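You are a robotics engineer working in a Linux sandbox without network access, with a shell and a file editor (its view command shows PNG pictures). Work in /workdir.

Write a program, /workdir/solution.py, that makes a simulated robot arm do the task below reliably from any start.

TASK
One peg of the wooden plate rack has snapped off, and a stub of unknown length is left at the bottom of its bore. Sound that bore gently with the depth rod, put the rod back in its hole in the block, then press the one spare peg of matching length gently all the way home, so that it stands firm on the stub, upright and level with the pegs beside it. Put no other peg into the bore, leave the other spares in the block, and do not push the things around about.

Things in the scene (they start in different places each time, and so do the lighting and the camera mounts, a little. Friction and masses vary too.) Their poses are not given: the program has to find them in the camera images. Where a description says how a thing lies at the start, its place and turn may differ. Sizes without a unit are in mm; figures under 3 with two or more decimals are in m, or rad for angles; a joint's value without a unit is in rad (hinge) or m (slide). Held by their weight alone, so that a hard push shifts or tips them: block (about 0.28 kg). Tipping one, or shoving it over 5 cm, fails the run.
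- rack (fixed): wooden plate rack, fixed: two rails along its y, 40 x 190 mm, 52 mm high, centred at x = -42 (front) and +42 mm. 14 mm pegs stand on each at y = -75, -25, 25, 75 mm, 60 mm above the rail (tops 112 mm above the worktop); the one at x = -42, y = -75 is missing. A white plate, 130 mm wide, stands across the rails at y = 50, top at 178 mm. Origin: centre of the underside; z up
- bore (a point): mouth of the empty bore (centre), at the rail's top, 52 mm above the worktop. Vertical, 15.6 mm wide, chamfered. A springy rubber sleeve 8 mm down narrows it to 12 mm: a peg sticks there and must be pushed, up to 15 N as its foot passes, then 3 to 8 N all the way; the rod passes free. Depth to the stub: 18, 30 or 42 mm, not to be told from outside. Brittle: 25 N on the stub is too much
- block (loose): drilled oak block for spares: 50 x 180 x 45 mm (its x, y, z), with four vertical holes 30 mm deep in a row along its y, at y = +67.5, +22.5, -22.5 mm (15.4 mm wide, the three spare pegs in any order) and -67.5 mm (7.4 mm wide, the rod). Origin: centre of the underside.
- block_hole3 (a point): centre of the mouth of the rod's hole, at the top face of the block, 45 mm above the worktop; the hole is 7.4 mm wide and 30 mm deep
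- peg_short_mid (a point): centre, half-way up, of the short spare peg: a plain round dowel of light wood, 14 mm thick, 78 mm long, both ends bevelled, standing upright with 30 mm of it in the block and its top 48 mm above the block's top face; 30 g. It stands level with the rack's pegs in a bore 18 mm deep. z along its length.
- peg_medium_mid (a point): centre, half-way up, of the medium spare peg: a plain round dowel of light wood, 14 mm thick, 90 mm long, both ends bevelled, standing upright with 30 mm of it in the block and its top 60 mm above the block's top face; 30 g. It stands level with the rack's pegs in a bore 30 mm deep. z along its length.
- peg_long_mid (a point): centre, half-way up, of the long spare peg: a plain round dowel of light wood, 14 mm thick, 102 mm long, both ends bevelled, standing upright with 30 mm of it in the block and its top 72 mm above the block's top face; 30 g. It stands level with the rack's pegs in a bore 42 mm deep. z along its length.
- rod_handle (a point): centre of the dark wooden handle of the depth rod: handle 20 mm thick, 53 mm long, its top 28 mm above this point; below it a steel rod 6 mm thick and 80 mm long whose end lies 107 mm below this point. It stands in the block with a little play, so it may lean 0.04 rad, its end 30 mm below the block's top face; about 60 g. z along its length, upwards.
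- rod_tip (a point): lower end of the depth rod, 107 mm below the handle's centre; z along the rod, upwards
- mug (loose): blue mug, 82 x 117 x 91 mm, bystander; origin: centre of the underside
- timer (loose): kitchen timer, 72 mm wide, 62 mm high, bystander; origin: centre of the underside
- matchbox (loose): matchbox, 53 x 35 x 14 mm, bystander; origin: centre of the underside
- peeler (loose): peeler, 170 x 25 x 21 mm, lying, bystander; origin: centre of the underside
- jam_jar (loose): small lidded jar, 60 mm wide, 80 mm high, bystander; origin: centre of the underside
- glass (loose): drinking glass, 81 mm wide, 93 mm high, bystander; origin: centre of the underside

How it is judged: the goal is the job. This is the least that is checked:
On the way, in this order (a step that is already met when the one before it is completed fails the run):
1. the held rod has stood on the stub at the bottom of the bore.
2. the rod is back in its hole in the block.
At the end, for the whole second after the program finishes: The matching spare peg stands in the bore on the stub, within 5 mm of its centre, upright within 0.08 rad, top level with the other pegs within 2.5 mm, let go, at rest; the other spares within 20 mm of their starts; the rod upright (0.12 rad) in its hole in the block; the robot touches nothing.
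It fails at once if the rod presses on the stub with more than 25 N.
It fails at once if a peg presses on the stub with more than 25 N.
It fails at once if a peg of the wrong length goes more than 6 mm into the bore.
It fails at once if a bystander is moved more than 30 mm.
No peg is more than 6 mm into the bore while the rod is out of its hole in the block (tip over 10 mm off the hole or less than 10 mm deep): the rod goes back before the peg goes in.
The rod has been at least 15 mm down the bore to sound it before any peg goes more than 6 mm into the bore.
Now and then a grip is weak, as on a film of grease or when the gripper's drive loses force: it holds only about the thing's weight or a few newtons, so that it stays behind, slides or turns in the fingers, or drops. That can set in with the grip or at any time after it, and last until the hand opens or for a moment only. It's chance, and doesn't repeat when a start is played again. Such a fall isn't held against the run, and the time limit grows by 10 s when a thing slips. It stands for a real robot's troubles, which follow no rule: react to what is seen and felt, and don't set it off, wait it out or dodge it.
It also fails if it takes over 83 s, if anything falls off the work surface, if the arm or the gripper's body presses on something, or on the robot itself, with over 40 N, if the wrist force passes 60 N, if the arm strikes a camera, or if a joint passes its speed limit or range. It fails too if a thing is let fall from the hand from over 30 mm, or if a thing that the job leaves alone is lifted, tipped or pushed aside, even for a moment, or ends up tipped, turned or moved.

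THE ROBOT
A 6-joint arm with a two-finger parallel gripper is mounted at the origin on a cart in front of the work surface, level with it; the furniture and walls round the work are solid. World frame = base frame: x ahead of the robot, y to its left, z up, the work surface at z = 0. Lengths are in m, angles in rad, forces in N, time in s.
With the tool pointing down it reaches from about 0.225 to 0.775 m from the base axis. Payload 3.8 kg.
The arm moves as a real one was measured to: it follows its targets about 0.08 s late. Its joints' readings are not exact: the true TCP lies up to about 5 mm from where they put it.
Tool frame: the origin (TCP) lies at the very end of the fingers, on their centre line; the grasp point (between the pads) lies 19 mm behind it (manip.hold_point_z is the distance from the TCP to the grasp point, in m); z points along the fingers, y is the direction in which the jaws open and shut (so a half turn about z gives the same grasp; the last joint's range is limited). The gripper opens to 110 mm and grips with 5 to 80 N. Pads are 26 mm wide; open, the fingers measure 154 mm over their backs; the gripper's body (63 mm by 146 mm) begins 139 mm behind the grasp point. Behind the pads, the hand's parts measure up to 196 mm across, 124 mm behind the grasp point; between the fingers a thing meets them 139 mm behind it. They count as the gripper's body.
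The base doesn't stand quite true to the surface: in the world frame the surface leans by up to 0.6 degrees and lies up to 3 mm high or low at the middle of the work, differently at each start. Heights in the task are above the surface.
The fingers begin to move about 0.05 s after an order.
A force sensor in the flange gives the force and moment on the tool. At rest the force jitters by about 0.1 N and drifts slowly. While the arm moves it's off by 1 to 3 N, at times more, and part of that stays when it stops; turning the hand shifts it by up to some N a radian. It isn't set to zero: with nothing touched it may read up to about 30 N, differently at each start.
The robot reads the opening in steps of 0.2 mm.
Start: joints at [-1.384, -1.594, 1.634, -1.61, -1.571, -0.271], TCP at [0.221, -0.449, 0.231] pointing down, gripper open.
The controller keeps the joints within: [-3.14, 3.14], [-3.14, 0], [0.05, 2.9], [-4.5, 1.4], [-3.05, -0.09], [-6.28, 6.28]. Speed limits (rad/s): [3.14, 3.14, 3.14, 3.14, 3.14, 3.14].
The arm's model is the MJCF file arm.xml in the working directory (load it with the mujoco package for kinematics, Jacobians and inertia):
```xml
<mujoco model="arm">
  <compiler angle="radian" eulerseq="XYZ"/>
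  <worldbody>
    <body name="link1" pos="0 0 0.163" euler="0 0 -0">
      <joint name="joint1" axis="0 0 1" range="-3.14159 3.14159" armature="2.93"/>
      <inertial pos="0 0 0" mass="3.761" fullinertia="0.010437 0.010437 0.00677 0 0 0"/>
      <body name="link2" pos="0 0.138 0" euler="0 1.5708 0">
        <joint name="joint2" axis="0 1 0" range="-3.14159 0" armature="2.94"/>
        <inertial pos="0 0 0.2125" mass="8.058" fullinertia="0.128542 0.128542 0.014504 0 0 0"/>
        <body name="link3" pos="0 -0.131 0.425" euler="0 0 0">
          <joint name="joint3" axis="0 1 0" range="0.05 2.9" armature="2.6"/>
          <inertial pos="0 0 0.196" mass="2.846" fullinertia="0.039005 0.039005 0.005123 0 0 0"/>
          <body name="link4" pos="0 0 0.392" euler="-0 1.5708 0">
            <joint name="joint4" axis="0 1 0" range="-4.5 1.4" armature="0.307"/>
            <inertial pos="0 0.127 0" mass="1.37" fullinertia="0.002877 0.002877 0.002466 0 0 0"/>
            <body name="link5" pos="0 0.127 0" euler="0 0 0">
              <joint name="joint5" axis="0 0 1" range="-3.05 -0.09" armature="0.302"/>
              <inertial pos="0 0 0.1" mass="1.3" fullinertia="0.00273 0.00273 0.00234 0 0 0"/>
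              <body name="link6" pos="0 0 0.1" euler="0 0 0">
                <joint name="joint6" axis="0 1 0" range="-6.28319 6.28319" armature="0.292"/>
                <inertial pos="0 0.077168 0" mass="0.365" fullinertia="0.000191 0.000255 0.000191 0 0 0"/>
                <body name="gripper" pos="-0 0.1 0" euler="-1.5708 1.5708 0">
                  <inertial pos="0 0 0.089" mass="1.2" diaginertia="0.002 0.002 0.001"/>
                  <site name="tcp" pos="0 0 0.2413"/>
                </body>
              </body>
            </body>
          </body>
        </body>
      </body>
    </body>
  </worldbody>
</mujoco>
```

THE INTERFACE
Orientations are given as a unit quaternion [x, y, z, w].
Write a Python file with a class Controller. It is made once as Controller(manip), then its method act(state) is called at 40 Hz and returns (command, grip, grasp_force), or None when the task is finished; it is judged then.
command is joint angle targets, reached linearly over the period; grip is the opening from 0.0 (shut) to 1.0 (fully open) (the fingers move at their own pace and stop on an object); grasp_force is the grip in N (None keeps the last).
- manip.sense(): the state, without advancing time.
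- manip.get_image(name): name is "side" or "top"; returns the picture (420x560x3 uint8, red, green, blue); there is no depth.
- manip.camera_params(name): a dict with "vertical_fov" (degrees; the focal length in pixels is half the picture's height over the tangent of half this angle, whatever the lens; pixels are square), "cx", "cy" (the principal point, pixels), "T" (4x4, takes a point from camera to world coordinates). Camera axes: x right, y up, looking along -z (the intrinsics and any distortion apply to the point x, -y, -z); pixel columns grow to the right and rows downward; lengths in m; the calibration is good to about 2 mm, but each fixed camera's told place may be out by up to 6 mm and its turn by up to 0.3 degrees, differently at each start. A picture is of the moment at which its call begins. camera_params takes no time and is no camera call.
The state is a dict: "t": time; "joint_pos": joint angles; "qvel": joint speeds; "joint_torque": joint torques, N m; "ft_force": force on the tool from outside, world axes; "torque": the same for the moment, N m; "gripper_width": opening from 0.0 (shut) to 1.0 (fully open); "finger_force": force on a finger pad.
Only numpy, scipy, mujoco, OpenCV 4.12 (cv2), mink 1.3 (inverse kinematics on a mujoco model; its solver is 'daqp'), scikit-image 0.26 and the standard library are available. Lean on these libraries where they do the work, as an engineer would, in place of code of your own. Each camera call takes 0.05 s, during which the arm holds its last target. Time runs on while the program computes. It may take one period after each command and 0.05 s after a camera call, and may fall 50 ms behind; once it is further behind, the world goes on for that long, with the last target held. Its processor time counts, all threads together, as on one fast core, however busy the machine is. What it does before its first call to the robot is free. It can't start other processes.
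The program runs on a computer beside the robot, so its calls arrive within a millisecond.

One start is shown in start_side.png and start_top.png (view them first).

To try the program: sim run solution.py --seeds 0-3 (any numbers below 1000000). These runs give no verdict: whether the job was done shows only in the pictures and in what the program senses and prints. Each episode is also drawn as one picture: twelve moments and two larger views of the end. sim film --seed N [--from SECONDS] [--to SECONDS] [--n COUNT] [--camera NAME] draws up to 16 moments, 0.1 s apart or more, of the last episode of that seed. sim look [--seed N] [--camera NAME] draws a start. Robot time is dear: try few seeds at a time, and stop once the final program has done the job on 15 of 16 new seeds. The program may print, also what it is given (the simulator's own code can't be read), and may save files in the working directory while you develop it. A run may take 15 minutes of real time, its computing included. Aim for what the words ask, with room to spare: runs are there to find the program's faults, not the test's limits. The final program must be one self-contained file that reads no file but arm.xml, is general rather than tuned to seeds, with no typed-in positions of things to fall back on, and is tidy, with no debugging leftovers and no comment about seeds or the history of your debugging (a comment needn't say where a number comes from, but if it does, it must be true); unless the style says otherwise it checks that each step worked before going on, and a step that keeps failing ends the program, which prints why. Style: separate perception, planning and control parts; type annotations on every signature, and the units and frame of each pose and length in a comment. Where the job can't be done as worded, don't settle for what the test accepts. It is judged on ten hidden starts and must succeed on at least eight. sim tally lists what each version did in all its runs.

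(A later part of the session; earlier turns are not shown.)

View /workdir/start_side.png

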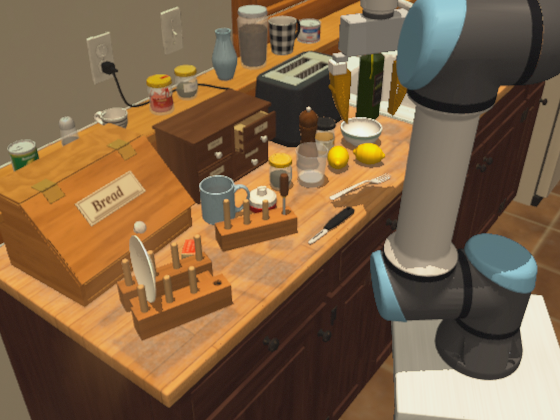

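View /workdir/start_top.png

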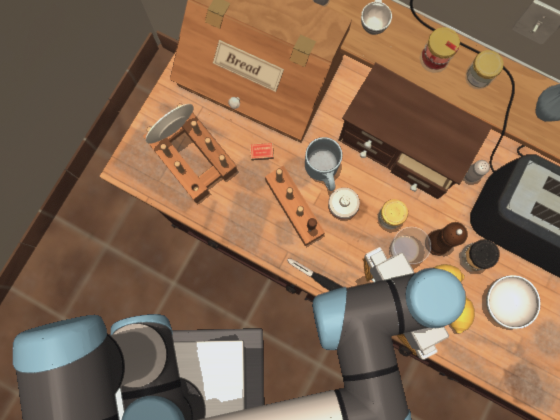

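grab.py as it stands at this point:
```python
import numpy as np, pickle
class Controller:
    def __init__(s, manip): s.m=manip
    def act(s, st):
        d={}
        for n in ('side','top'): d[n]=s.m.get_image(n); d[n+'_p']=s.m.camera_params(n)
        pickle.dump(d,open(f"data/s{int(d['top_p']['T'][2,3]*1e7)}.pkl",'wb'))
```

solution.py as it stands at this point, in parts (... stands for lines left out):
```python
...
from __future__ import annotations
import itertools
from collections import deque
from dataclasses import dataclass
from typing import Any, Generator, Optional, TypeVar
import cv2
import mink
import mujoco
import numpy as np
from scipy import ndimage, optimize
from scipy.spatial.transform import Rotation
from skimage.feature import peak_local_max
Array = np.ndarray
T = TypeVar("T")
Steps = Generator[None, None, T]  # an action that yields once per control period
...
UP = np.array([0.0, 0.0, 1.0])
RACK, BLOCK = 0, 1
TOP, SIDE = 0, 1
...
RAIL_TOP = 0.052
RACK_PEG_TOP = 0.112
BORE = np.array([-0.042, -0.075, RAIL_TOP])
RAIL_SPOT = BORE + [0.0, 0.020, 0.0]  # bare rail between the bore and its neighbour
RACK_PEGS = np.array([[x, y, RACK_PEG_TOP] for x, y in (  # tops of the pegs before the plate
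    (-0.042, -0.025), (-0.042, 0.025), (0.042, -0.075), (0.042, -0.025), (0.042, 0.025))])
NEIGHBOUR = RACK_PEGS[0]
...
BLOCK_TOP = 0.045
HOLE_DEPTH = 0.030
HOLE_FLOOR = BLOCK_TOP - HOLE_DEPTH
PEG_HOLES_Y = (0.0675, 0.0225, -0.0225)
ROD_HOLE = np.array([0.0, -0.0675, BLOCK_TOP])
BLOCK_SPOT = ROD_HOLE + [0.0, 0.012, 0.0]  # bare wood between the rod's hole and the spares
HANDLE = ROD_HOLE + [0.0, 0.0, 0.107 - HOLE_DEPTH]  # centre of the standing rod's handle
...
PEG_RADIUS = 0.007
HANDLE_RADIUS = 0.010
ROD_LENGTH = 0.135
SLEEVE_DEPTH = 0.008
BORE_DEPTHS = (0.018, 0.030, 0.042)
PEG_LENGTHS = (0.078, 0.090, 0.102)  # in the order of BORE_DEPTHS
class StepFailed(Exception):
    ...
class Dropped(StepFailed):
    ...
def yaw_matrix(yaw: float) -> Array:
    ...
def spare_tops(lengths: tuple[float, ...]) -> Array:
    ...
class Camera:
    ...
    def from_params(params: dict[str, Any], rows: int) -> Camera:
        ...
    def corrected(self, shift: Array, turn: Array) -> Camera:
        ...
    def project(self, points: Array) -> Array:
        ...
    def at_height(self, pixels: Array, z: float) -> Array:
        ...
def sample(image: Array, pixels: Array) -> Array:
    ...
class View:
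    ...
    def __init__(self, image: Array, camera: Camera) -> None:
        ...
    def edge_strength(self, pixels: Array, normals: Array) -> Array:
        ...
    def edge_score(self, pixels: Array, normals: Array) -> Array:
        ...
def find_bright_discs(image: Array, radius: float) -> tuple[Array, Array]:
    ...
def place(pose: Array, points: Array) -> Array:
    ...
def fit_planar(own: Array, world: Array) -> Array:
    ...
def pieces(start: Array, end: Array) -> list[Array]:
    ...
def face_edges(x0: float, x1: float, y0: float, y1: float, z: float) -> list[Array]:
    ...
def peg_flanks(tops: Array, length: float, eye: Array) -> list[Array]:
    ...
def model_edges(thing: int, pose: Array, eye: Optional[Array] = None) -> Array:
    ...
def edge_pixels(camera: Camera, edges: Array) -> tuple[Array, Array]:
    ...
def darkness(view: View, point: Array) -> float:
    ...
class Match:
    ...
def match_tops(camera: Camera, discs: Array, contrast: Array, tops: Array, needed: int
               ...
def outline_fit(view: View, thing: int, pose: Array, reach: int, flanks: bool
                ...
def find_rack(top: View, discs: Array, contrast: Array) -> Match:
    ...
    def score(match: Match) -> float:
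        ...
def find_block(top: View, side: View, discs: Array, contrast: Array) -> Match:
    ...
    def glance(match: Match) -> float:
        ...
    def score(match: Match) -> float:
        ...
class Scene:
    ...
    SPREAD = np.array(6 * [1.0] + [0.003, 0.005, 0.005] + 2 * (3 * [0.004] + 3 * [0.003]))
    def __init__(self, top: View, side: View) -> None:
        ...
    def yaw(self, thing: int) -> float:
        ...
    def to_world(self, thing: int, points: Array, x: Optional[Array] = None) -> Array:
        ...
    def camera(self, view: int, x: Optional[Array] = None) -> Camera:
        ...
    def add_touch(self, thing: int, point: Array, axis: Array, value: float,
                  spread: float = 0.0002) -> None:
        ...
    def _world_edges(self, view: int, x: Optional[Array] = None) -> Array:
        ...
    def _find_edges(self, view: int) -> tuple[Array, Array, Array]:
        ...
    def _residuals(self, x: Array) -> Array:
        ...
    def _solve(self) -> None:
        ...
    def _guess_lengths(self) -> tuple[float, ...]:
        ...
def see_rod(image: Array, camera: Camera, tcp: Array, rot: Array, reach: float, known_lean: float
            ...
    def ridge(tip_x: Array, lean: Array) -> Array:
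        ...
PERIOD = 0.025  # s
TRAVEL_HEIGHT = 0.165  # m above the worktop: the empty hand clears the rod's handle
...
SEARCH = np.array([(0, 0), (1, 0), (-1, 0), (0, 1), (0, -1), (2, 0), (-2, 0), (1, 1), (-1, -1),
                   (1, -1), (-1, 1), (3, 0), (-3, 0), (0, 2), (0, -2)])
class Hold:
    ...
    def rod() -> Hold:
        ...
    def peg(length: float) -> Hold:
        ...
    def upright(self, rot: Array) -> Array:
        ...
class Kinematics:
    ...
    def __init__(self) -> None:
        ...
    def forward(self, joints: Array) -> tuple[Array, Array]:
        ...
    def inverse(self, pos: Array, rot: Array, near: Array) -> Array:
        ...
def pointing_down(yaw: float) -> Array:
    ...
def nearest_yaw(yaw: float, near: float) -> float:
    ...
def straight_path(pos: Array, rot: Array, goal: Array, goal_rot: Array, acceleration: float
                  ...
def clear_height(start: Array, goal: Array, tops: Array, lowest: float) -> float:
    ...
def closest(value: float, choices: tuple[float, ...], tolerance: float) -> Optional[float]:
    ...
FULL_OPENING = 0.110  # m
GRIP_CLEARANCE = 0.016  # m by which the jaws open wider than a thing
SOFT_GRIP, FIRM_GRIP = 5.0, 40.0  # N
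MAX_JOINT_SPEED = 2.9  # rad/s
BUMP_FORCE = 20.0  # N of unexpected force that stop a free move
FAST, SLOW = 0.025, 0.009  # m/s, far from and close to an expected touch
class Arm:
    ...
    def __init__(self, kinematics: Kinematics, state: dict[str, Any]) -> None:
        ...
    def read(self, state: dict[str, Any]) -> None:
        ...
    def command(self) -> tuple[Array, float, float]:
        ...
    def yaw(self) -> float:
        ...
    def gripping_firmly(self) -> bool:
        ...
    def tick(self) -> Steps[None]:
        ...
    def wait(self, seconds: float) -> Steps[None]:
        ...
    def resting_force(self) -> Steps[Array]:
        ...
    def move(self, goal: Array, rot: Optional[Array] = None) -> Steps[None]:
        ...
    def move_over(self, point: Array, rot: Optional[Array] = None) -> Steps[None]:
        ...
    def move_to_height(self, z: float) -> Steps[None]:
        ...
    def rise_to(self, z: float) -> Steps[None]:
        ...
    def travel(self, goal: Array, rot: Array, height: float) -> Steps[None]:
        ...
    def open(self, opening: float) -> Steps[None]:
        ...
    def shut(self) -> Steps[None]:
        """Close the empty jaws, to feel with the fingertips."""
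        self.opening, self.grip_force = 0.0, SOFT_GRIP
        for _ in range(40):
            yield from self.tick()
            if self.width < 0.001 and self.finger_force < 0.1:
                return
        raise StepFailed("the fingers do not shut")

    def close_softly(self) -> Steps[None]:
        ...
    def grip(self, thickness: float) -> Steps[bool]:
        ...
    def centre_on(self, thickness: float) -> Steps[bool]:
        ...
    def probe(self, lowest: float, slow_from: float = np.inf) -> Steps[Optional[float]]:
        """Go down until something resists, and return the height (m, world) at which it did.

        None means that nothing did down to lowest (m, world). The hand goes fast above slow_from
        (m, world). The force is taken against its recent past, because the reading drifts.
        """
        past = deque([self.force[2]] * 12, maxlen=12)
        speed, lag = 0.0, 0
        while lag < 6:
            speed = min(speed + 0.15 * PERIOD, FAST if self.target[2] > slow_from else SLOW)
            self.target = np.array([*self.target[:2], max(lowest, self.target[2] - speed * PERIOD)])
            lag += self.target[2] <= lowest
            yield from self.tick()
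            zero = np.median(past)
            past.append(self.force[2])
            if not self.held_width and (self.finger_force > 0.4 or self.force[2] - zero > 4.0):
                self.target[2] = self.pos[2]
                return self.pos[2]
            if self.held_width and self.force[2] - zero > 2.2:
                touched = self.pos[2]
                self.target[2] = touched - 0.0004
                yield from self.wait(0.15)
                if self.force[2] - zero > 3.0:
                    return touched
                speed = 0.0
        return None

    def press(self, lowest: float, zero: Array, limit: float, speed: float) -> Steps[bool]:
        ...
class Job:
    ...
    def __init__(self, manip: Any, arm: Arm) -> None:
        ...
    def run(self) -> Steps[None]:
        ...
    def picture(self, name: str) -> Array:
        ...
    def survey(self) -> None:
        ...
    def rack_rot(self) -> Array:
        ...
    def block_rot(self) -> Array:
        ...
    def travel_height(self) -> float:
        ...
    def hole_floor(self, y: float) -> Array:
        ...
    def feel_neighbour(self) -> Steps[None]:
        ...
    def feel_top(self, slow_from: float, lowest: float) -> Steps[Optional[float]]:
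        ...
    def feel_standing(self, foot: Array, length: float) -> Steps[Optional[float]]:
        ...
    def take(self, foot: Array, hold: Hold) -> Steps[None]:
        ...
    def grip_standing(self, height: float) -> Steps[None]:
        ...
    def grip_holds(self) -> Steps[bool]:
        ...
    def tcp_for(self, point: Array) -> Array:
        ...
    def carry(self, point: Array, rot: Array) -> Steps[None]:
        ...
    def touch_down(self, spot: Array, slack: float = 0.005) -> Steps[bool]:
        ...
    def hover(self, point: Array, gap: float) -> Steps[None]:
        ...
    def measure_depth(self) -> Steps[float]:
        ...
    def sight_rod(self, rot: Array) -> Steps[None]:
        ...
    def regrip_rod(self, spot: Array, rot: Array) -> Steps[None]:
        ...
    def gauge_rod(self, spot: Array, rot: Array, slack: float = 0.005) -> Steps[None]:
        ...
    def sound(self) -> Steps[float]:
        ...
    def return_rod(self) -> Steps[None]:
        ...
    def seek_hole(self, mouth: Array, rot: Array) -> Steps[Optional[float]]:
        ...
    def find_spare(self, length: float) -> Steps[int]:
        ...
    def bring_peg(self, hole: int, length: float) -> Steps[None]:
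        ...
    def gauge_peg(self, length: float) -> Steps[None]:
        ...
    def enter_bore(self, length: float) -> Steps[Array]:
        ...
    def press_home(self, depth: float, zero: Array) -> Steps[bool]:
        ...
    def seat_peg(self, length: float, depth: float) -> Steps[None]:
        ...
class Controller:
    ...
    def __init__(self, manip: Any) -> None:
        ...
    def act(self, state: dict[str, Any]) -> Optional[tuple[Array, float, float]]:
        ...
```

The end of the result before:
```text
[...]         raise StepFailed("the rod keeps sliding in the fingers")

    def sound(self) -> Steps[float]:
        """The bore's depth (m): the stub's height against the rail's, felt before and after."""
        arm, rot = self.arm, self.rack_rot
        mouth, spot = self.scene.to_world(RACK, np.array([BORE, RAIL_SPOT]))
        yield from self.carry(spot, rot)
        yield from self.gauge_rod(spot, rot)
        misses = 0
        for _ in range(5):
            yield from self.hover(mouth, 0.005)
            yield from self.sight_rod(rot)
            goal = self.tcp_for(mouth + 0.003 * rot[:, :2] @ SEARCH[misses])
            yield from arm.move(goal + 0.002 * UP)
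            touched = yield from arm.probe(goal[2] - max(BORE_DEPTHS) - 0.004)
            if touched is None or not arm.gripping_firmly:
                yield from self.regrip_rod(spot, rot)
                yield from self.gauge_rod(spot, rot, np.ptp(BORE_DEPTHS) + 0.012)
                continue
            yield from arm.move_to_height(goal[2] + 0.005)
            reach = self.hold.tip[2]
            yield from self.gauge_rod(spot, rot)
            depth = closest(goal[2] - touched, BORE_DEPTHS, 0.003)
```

```bash
cd /workdir; cat > t7.py <<'E'
import pickle,glob,itertools,numpy as np
out={}
for f in glob.glob('old/r_*.pkl')+glob.glob('data/r_*.pkl'):
    log=pickle.load(open(f,'rb'))['log']
    for tag,g in itertools.groupby(log,key=lambda r:r[0]):
        if not tag.endswith('probe'): continue
        a=np.array([r[1] for r in g])
        if len(a)<16 or (a[:,12].max()>.6 and a[:,12].min()<30 and a[:,11].min()>.005): continue
        z=np.r_[[a[0,9]]*12,a[:-10,9]];hp=[z[i]-np.median(z[i-12:i]) for i in range(12,len(z))]
        out.setdefault('empty' if 'feel_top' in tag else 'held',[]).append((round(max(hp),1),tag[-35:],f[-11:-4]))
for k,v in out.items(): print(k,len(v),sorted(v)[::-1][:6])
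E
python t7.py
```

```text
empty 52 [(np.float64(3.3), '_spare/feel_standing/feel_top/probe', '573_248'), (np.float64(2.7), '_spare/feel_standing/feel_top/probe', '569_188'), (np.float64(2.6), '_spare/feel_standing/feel_top/probe', '573_248'), (np.float64(2.1), '_spare/feel_standing/feel_top/probe', '592_198'), (np.float64(1.8), '_spare/feel_standing/feel_top/probe', '574_226'), (np.float64(1.7), 'ng_peg/feel_standing/feel_top/probe', '574_226')]
held 105 [(np.float64(3.4), 're_depth/return_rod/seek_hole/probe', '573_248'), (np.float64(2.2), 'measure_depth/sound/probe', '573_238'), (np.float64(1.8), 'measure_depth/return_rod/probe', '561_223'), (np.float64(1.7), 'measure_depth/return_rod/probe', '565_305'), (np.float64(1.6), 'measure_depth/return_rod/probe', '577_241'), (np.float64(1.6), 'measure_depth/return_rod/probe', '574_241')]
```

```bash
cd /workdir; python - <<'E'
s=open('solution.py').read()
def rep(a,b,n=1):
    global s
    assert s.count(a)==n,(a,s.count(a)); s=s.replace(a,b)
rep("self.force[2] - zero > 4.0","self.force[2] - zero > 7.0")
rep('''        self.opening, self.grip_force = 0.0, SOFT_GRIP
        for _ in range(40):''','''        self.opening, self.grip_force = 0.0, SOFT_GRIP
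        yield from self.wait(0.125)
        for _ in range(40):''')
rep('"""Close the empty jaws, to feel with the fingertips."""','"""Close the empty jaws and let the arm settle, to feel with the fingertips."""')
open('solution.py','w').write(s)
E
sim run solution.py --seeds 100-107
```

```text
seed 100: ran (53.32 s, 0.32 s of it while the program computed)
  peaks (forces smoothed over 0.04 s; joint_speed as a share of its limit): {'wrist_N': 11.89, 'joint_speed': 0.69}
  printed:
    Done: the bore is 42 mm deep, and the 102 mm peg stands level with its neighbour.
seed 101: ran (52.95 s, 0.25 s of it while the program computed)
  peaks (forces smoothed over 0.04 s; joint_speed as a share of its limit): {'wrist_N': 12.1, 'joint_speed': 0.69}
  printed:
    Done: the bore is 42 mm deep, and the 102 mm peg stands level with its neighbour.
seed 102: ran (50.49 s, 0.42 s of it while the program computed)
  peaks (forces smoothed over 0.04 s; joint_speed as a share of its limit): {'wrist_N': 11.65, 'joint_speed': 0.69}
  printed:
    Done: the bore is 30 mm deep, and the 90 mm peg stands level with its neighbour.
seed 103: ran (51.38 s, 0.28 s of it while the program computed)
  peaks (forces smoothed over 0.04 s; joint_speed as a share of its limit): {'wrist_N': 12.59, 'joint_speed': 0.69}
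  printed:
    Done: the bore is 42 mm deep, and the 102 mm peg stands level with its neighbour.
seed 104: ran (52.46 s, 0.21 s of it while the program computed)
  peaks (forces smoothed over 0.04 s; joint_speed as a share of its limit): {'wrist_N': 12.82, 'joint_speed': 0.69}
  printed:
    Done: the bore is 42 mm deep, and the 102 mm peg stands level with its neighbour.
seed 105: ran (49.55 s, 0.23 s of it while the program computed)
  peaks (forces smoothed over 0.04 s; joint_speed as a share of its limit): {'wrist_N': 12.29, 'joint_speed': 0.69}
  printed:
    Done: the bore is 30 mm deep, and the 90 mm peg stands level with its neighbour.
seed 106: ran (48.51 s, 0.28 s of it while the program computed)
  peaks (forces smoothed over 0.04 s; joint_speed as a share of its limit): {'wrist_N': 12.68, 'joint_speed': 0.69}
  printed:
    Done: the bore is 18 mm deep, and the 78 mm peg stands level with its neighbour.
seed 107: ran (48.93 s, 0.28 s of it while the program computed)
  peaks (forces smoothed over 0.04 s; joint_speed as a share of its limit): {'wrist_N': 12.61, 'joint_speed': 0.69}
  printed:
    The rod slides in the fingers; gripping again.
    Done: the bore is 18 mm deep, and the 78 mm peg stands level with its neighbour.
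seed 100 drawn, picture: /workdir/pics/film_71_100.png
seed 101 drawn, picture: /workdir/pics/film_71_101.png
seed 102 drawn, picture: /workdir/pics/film_71_102.png
seed 103 drawn, picture: /workdir/pics/film_71_103.png
seed 104 drawn, picture: /workdir/pics/film_71_104.png
seed 105 drawn, picture: /workdir/pics/film_71_105.png
seed 106 drawn, picture: /workdir/pics/film_71_106.png
seed 107 drawn, picture: /workdir/pics/film_71_107.png
8 run
```

```bash
cd /workdir; sim run solution.py --seeds 108-115 | grep -v drawn; python -c "
import cv2,glob,numpy as np
t=[]
for s in range(100,116):
    a=cv2.imread(glob.glob(f'pics/film_*_{s}.png')[0])[675:,600:][160:400,100:390]
    a=cv2.resize(a,None,fx=1.7,fy=1.7,interpolation=cv2.INTER_CUBIC);cv2.putText(a,str(s),(5,22),0,.7,(255,255,255),2);t.append(a)
cv2.imwrite('m.png',np.vstack([np.hstack(t[i:i+4]) for i in range(0,16,4)]))"
```

View /workdir/m.png

```text
seed 108: ran (50.05 s, 0.3 s of it while the program computed)
  peaks (forces smoothed over 0.04 s; joint_speed as a share of its limit): {'wrist_N': 12.04, 'joint_speed': 0.69}
  printed:
    Done: the bore is 30 mm deep, and the 90 mm peg stands level with its neighbour.
seed 109: ran (49.58 s, 0.2 s of it while the program computed)
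  peaks (forces smoothed over 0.04 s; joint_speed as a share of its limit): {'wrist_N': 13.02, 'joint_speed': 0.69}
  printed:
    The grip does not hold; gripping again.
    The grip does not hold; gripping again.
    Done: the bore is 18 mm deep, and the 78 mm peg stands level with its neighbour.
seed 110: ran (52.2 s, 0.28 s of it while the program computed)
  peaks (forces smoothed over 0.04 s; joint_speed as a share of its limit): {'wrist_N': 12.49, 'joint_speed': 0.69}
  printed:
    Done: the bore is 30 mm deep, and the 90 mm peg stands level with its neighbour.
seed 111: ran (2.98 s, 0.55 s of it while the program computed)
  peaks (forces smoothed over 0.04 s; joint_speed as a share of its limit): {'wrist_N': 3.38, 'joint_speed': 0.82}
  printed:
    Stopped: the arm cannot follow the planned way.
seed 112: ran (51.88 s, 0.48 s of it while the program computed)
  peaks (forces smoothed over 0.04 s; joint_speed as a share of its limit): {'wrist_N': 12.04, 'joint_speed': 0.69}
  printed:
    Done: the bore is 42 mm deep, and the 102 mm peg stands level with its neighbour.
seed 113: ran (53.5 s, 0.33 s of it while the program computed)
  peaks (forces smoothed over 0.04 s; joint_speed as a share of its limit): {'wrist_N': 12.26, 'joint_speed': 0.69}
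  printed:
    Done: the bore is 42 mm deep, and the 102 mm peg stands level with its neighbour.
seed 114: ran (51.57 s, 0.22 s of it while the program computed)
  peaks (forces smoothed over 0.04 s; joint_speed as a share of its limit): {'wrist_N': 12.34, 'joint_speed': 0.69}
  printed:
    Done: the bore is 42 mm deep, and the 102 mm peg stands level with its neighbour.
seed 115: ran (59.24 s, 0.22 s of it while the program computed)
  peaks (forces smoothed over 0.04 s; joint_speed as a share of its limit): {'wrist_N': 12.53, 'joint_speed': 0.69}
  printed:
    The rod has moved in the fingers; sounding again.
    Done: the bore is 30 mm deep, and the 90 mm peg stands level with its neighbour.
8 run
```

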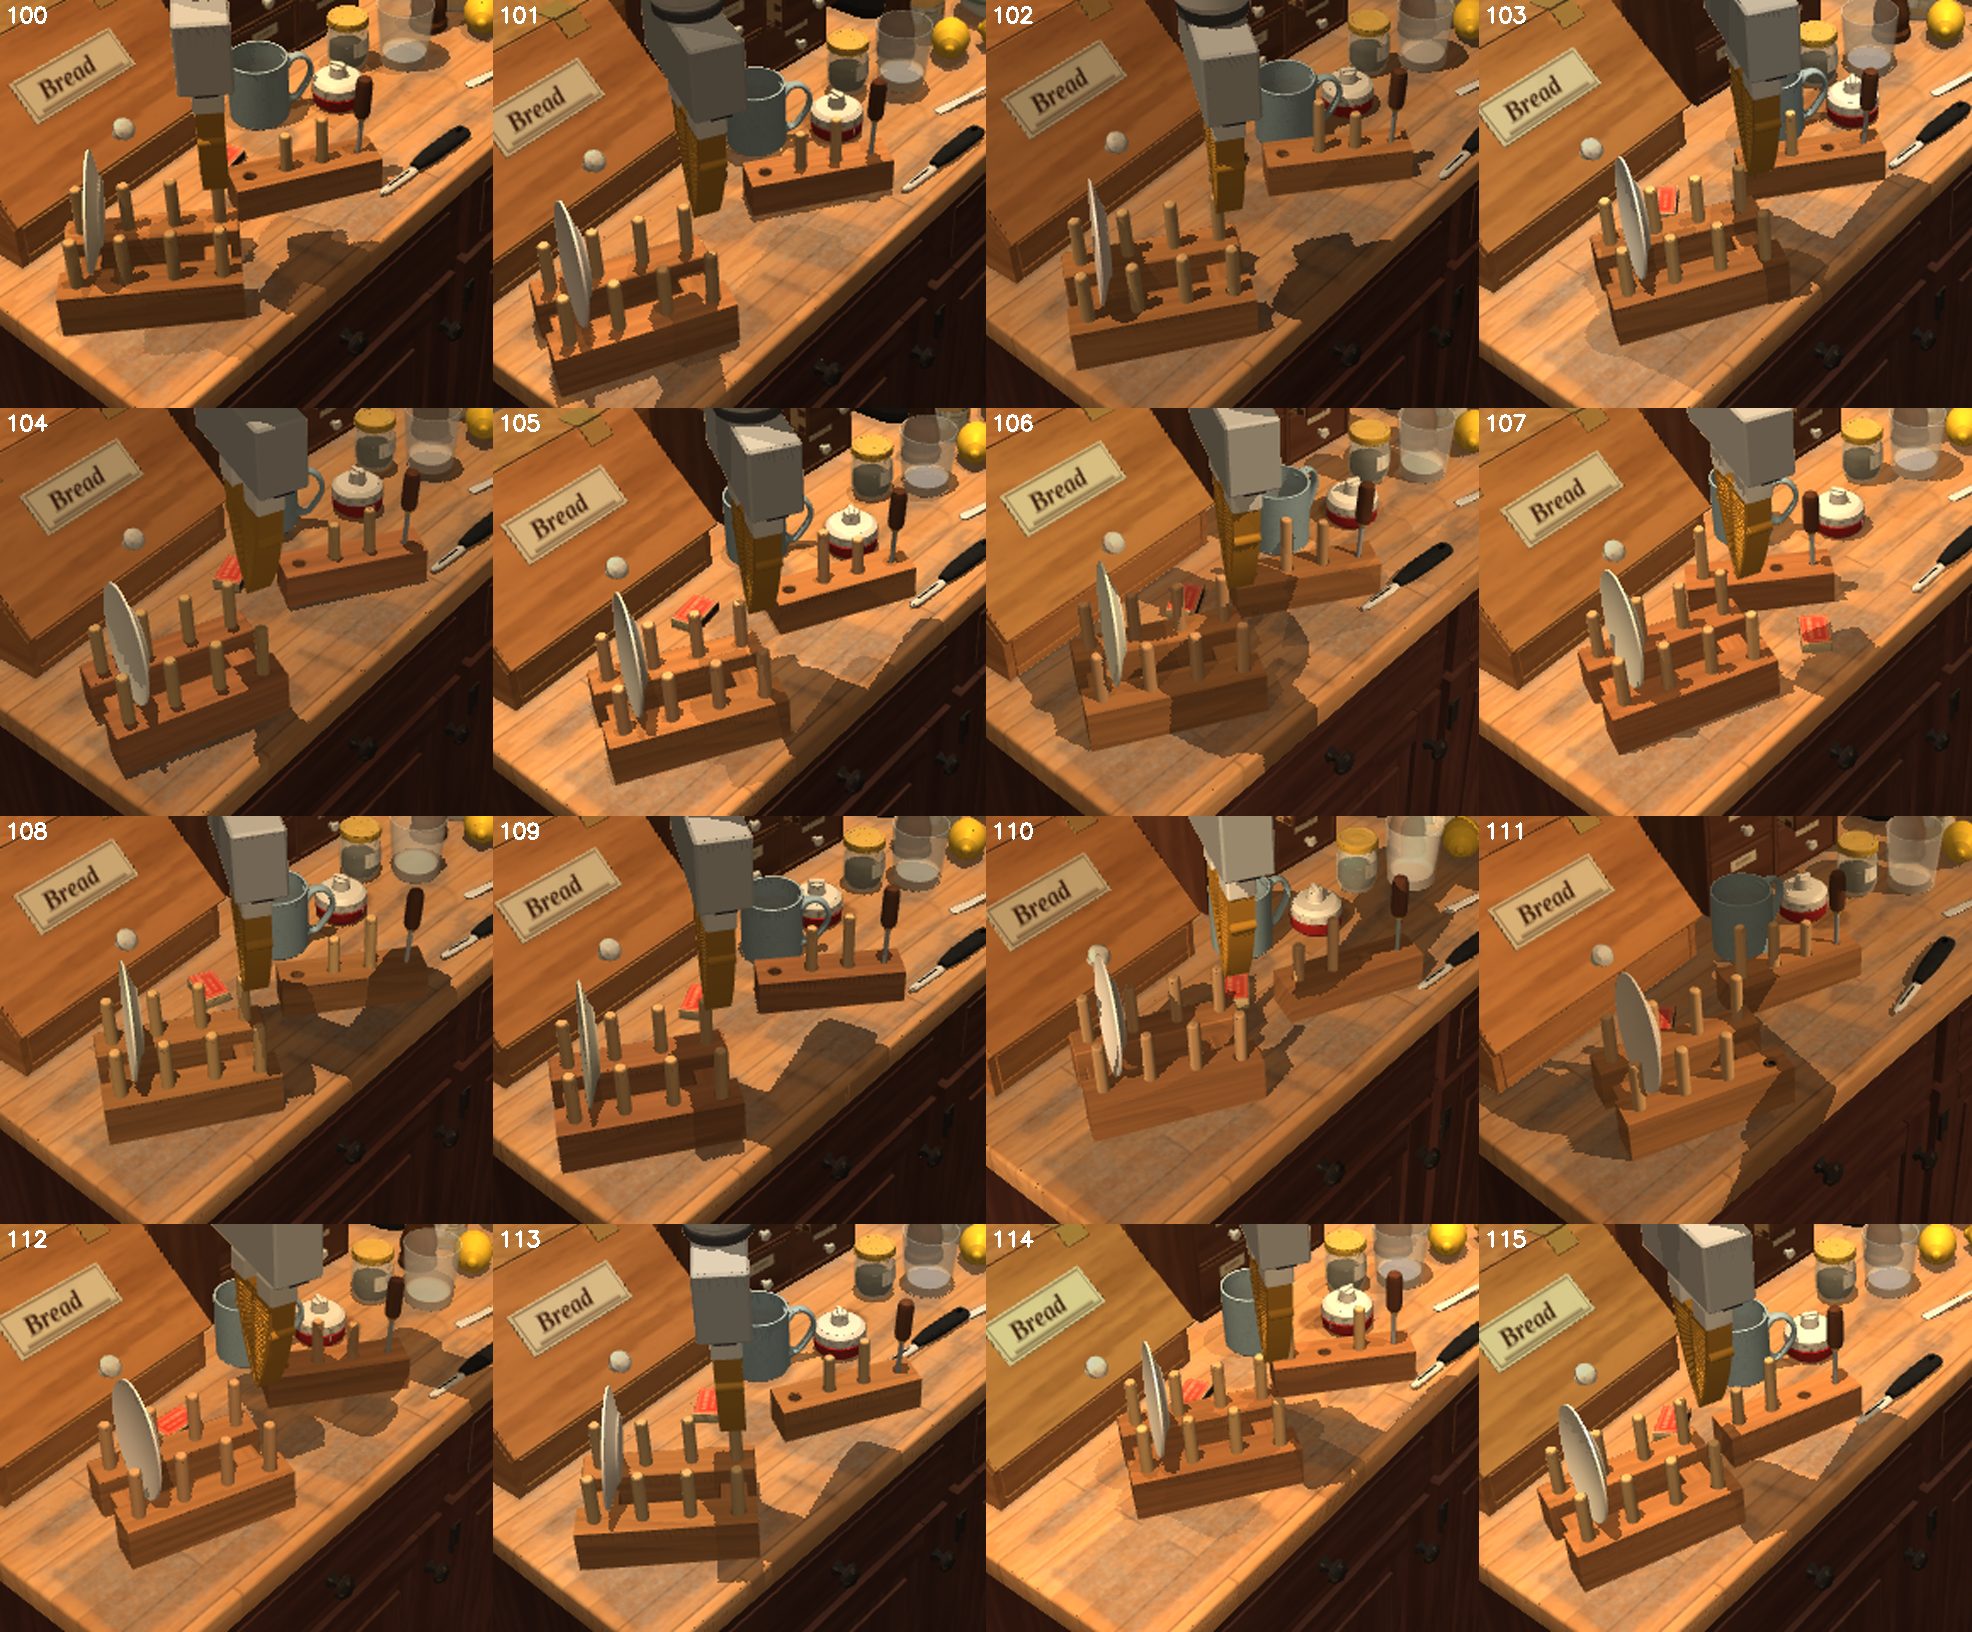

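```bash
cd /workdir; cp solution.py v2.py; ls data/s*.pkl > before.txt; sim run grab.py --seeds 111 | tail -1; f=$(ls data/s*.pkl | grep -vFf before.txt); echo $f; cat > t8.py <<E
import solution as S,pickle,cv2,numpy as np
np.set_printoptions(precision=3,suppress=True,linewidth=200)
d=pickle.load(open('$f','rb'))
V=[S.View(d[k],S.Camera.from_params(d[k+'_p'],420)) for k in('top','side')]
s=S.Scene(*V);print(s.x,s.discs)
p,c=S.find_bright_discs(d['top'].astype(np.float32),3.3)
v=cv2.resize(d['top'],None,fx=3,fy=3,interpolation=cv2.INTER_CUBIC)
for q,cc in zip(p,c):
    u=tuple(int(x) for x in q*3+1);cv2.circle(v,u,14,(0,0,255));cv2.putText(v,str(int(cc*100)),(u[0]+14,u[1]),0,.4,(0,0,0))
for e in s.camera(0).project(s._world_edges(0)): cv2.line(v,*[tuple(int(x) for x in q*3+1) for q in e],(0,255,0))
cv2.imwrite('m.png',v[...,::-1])
E
python t8.py
```

View /workdir/m.png

```text
1 run
data/s13863843.pkl
[ 0.342 -0.754  2.658  0.315 -0.693 -0.011 -0.002 -0.002  0.002 -0.007  0.002 -0.002  0.001  0.005 -0.002  0.007 -0.002  0.006 -0.006 -0.004  0.007] (array([[    nan,     nan],
       [547.744, 228.999],
       [486.805, 246.39 ],
       [509.645, 257.199],
       [    nan,     nan]]), array([[464.561, 259.285],
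       [    nan,     nan],
       [509.645, 257.199]]))
```

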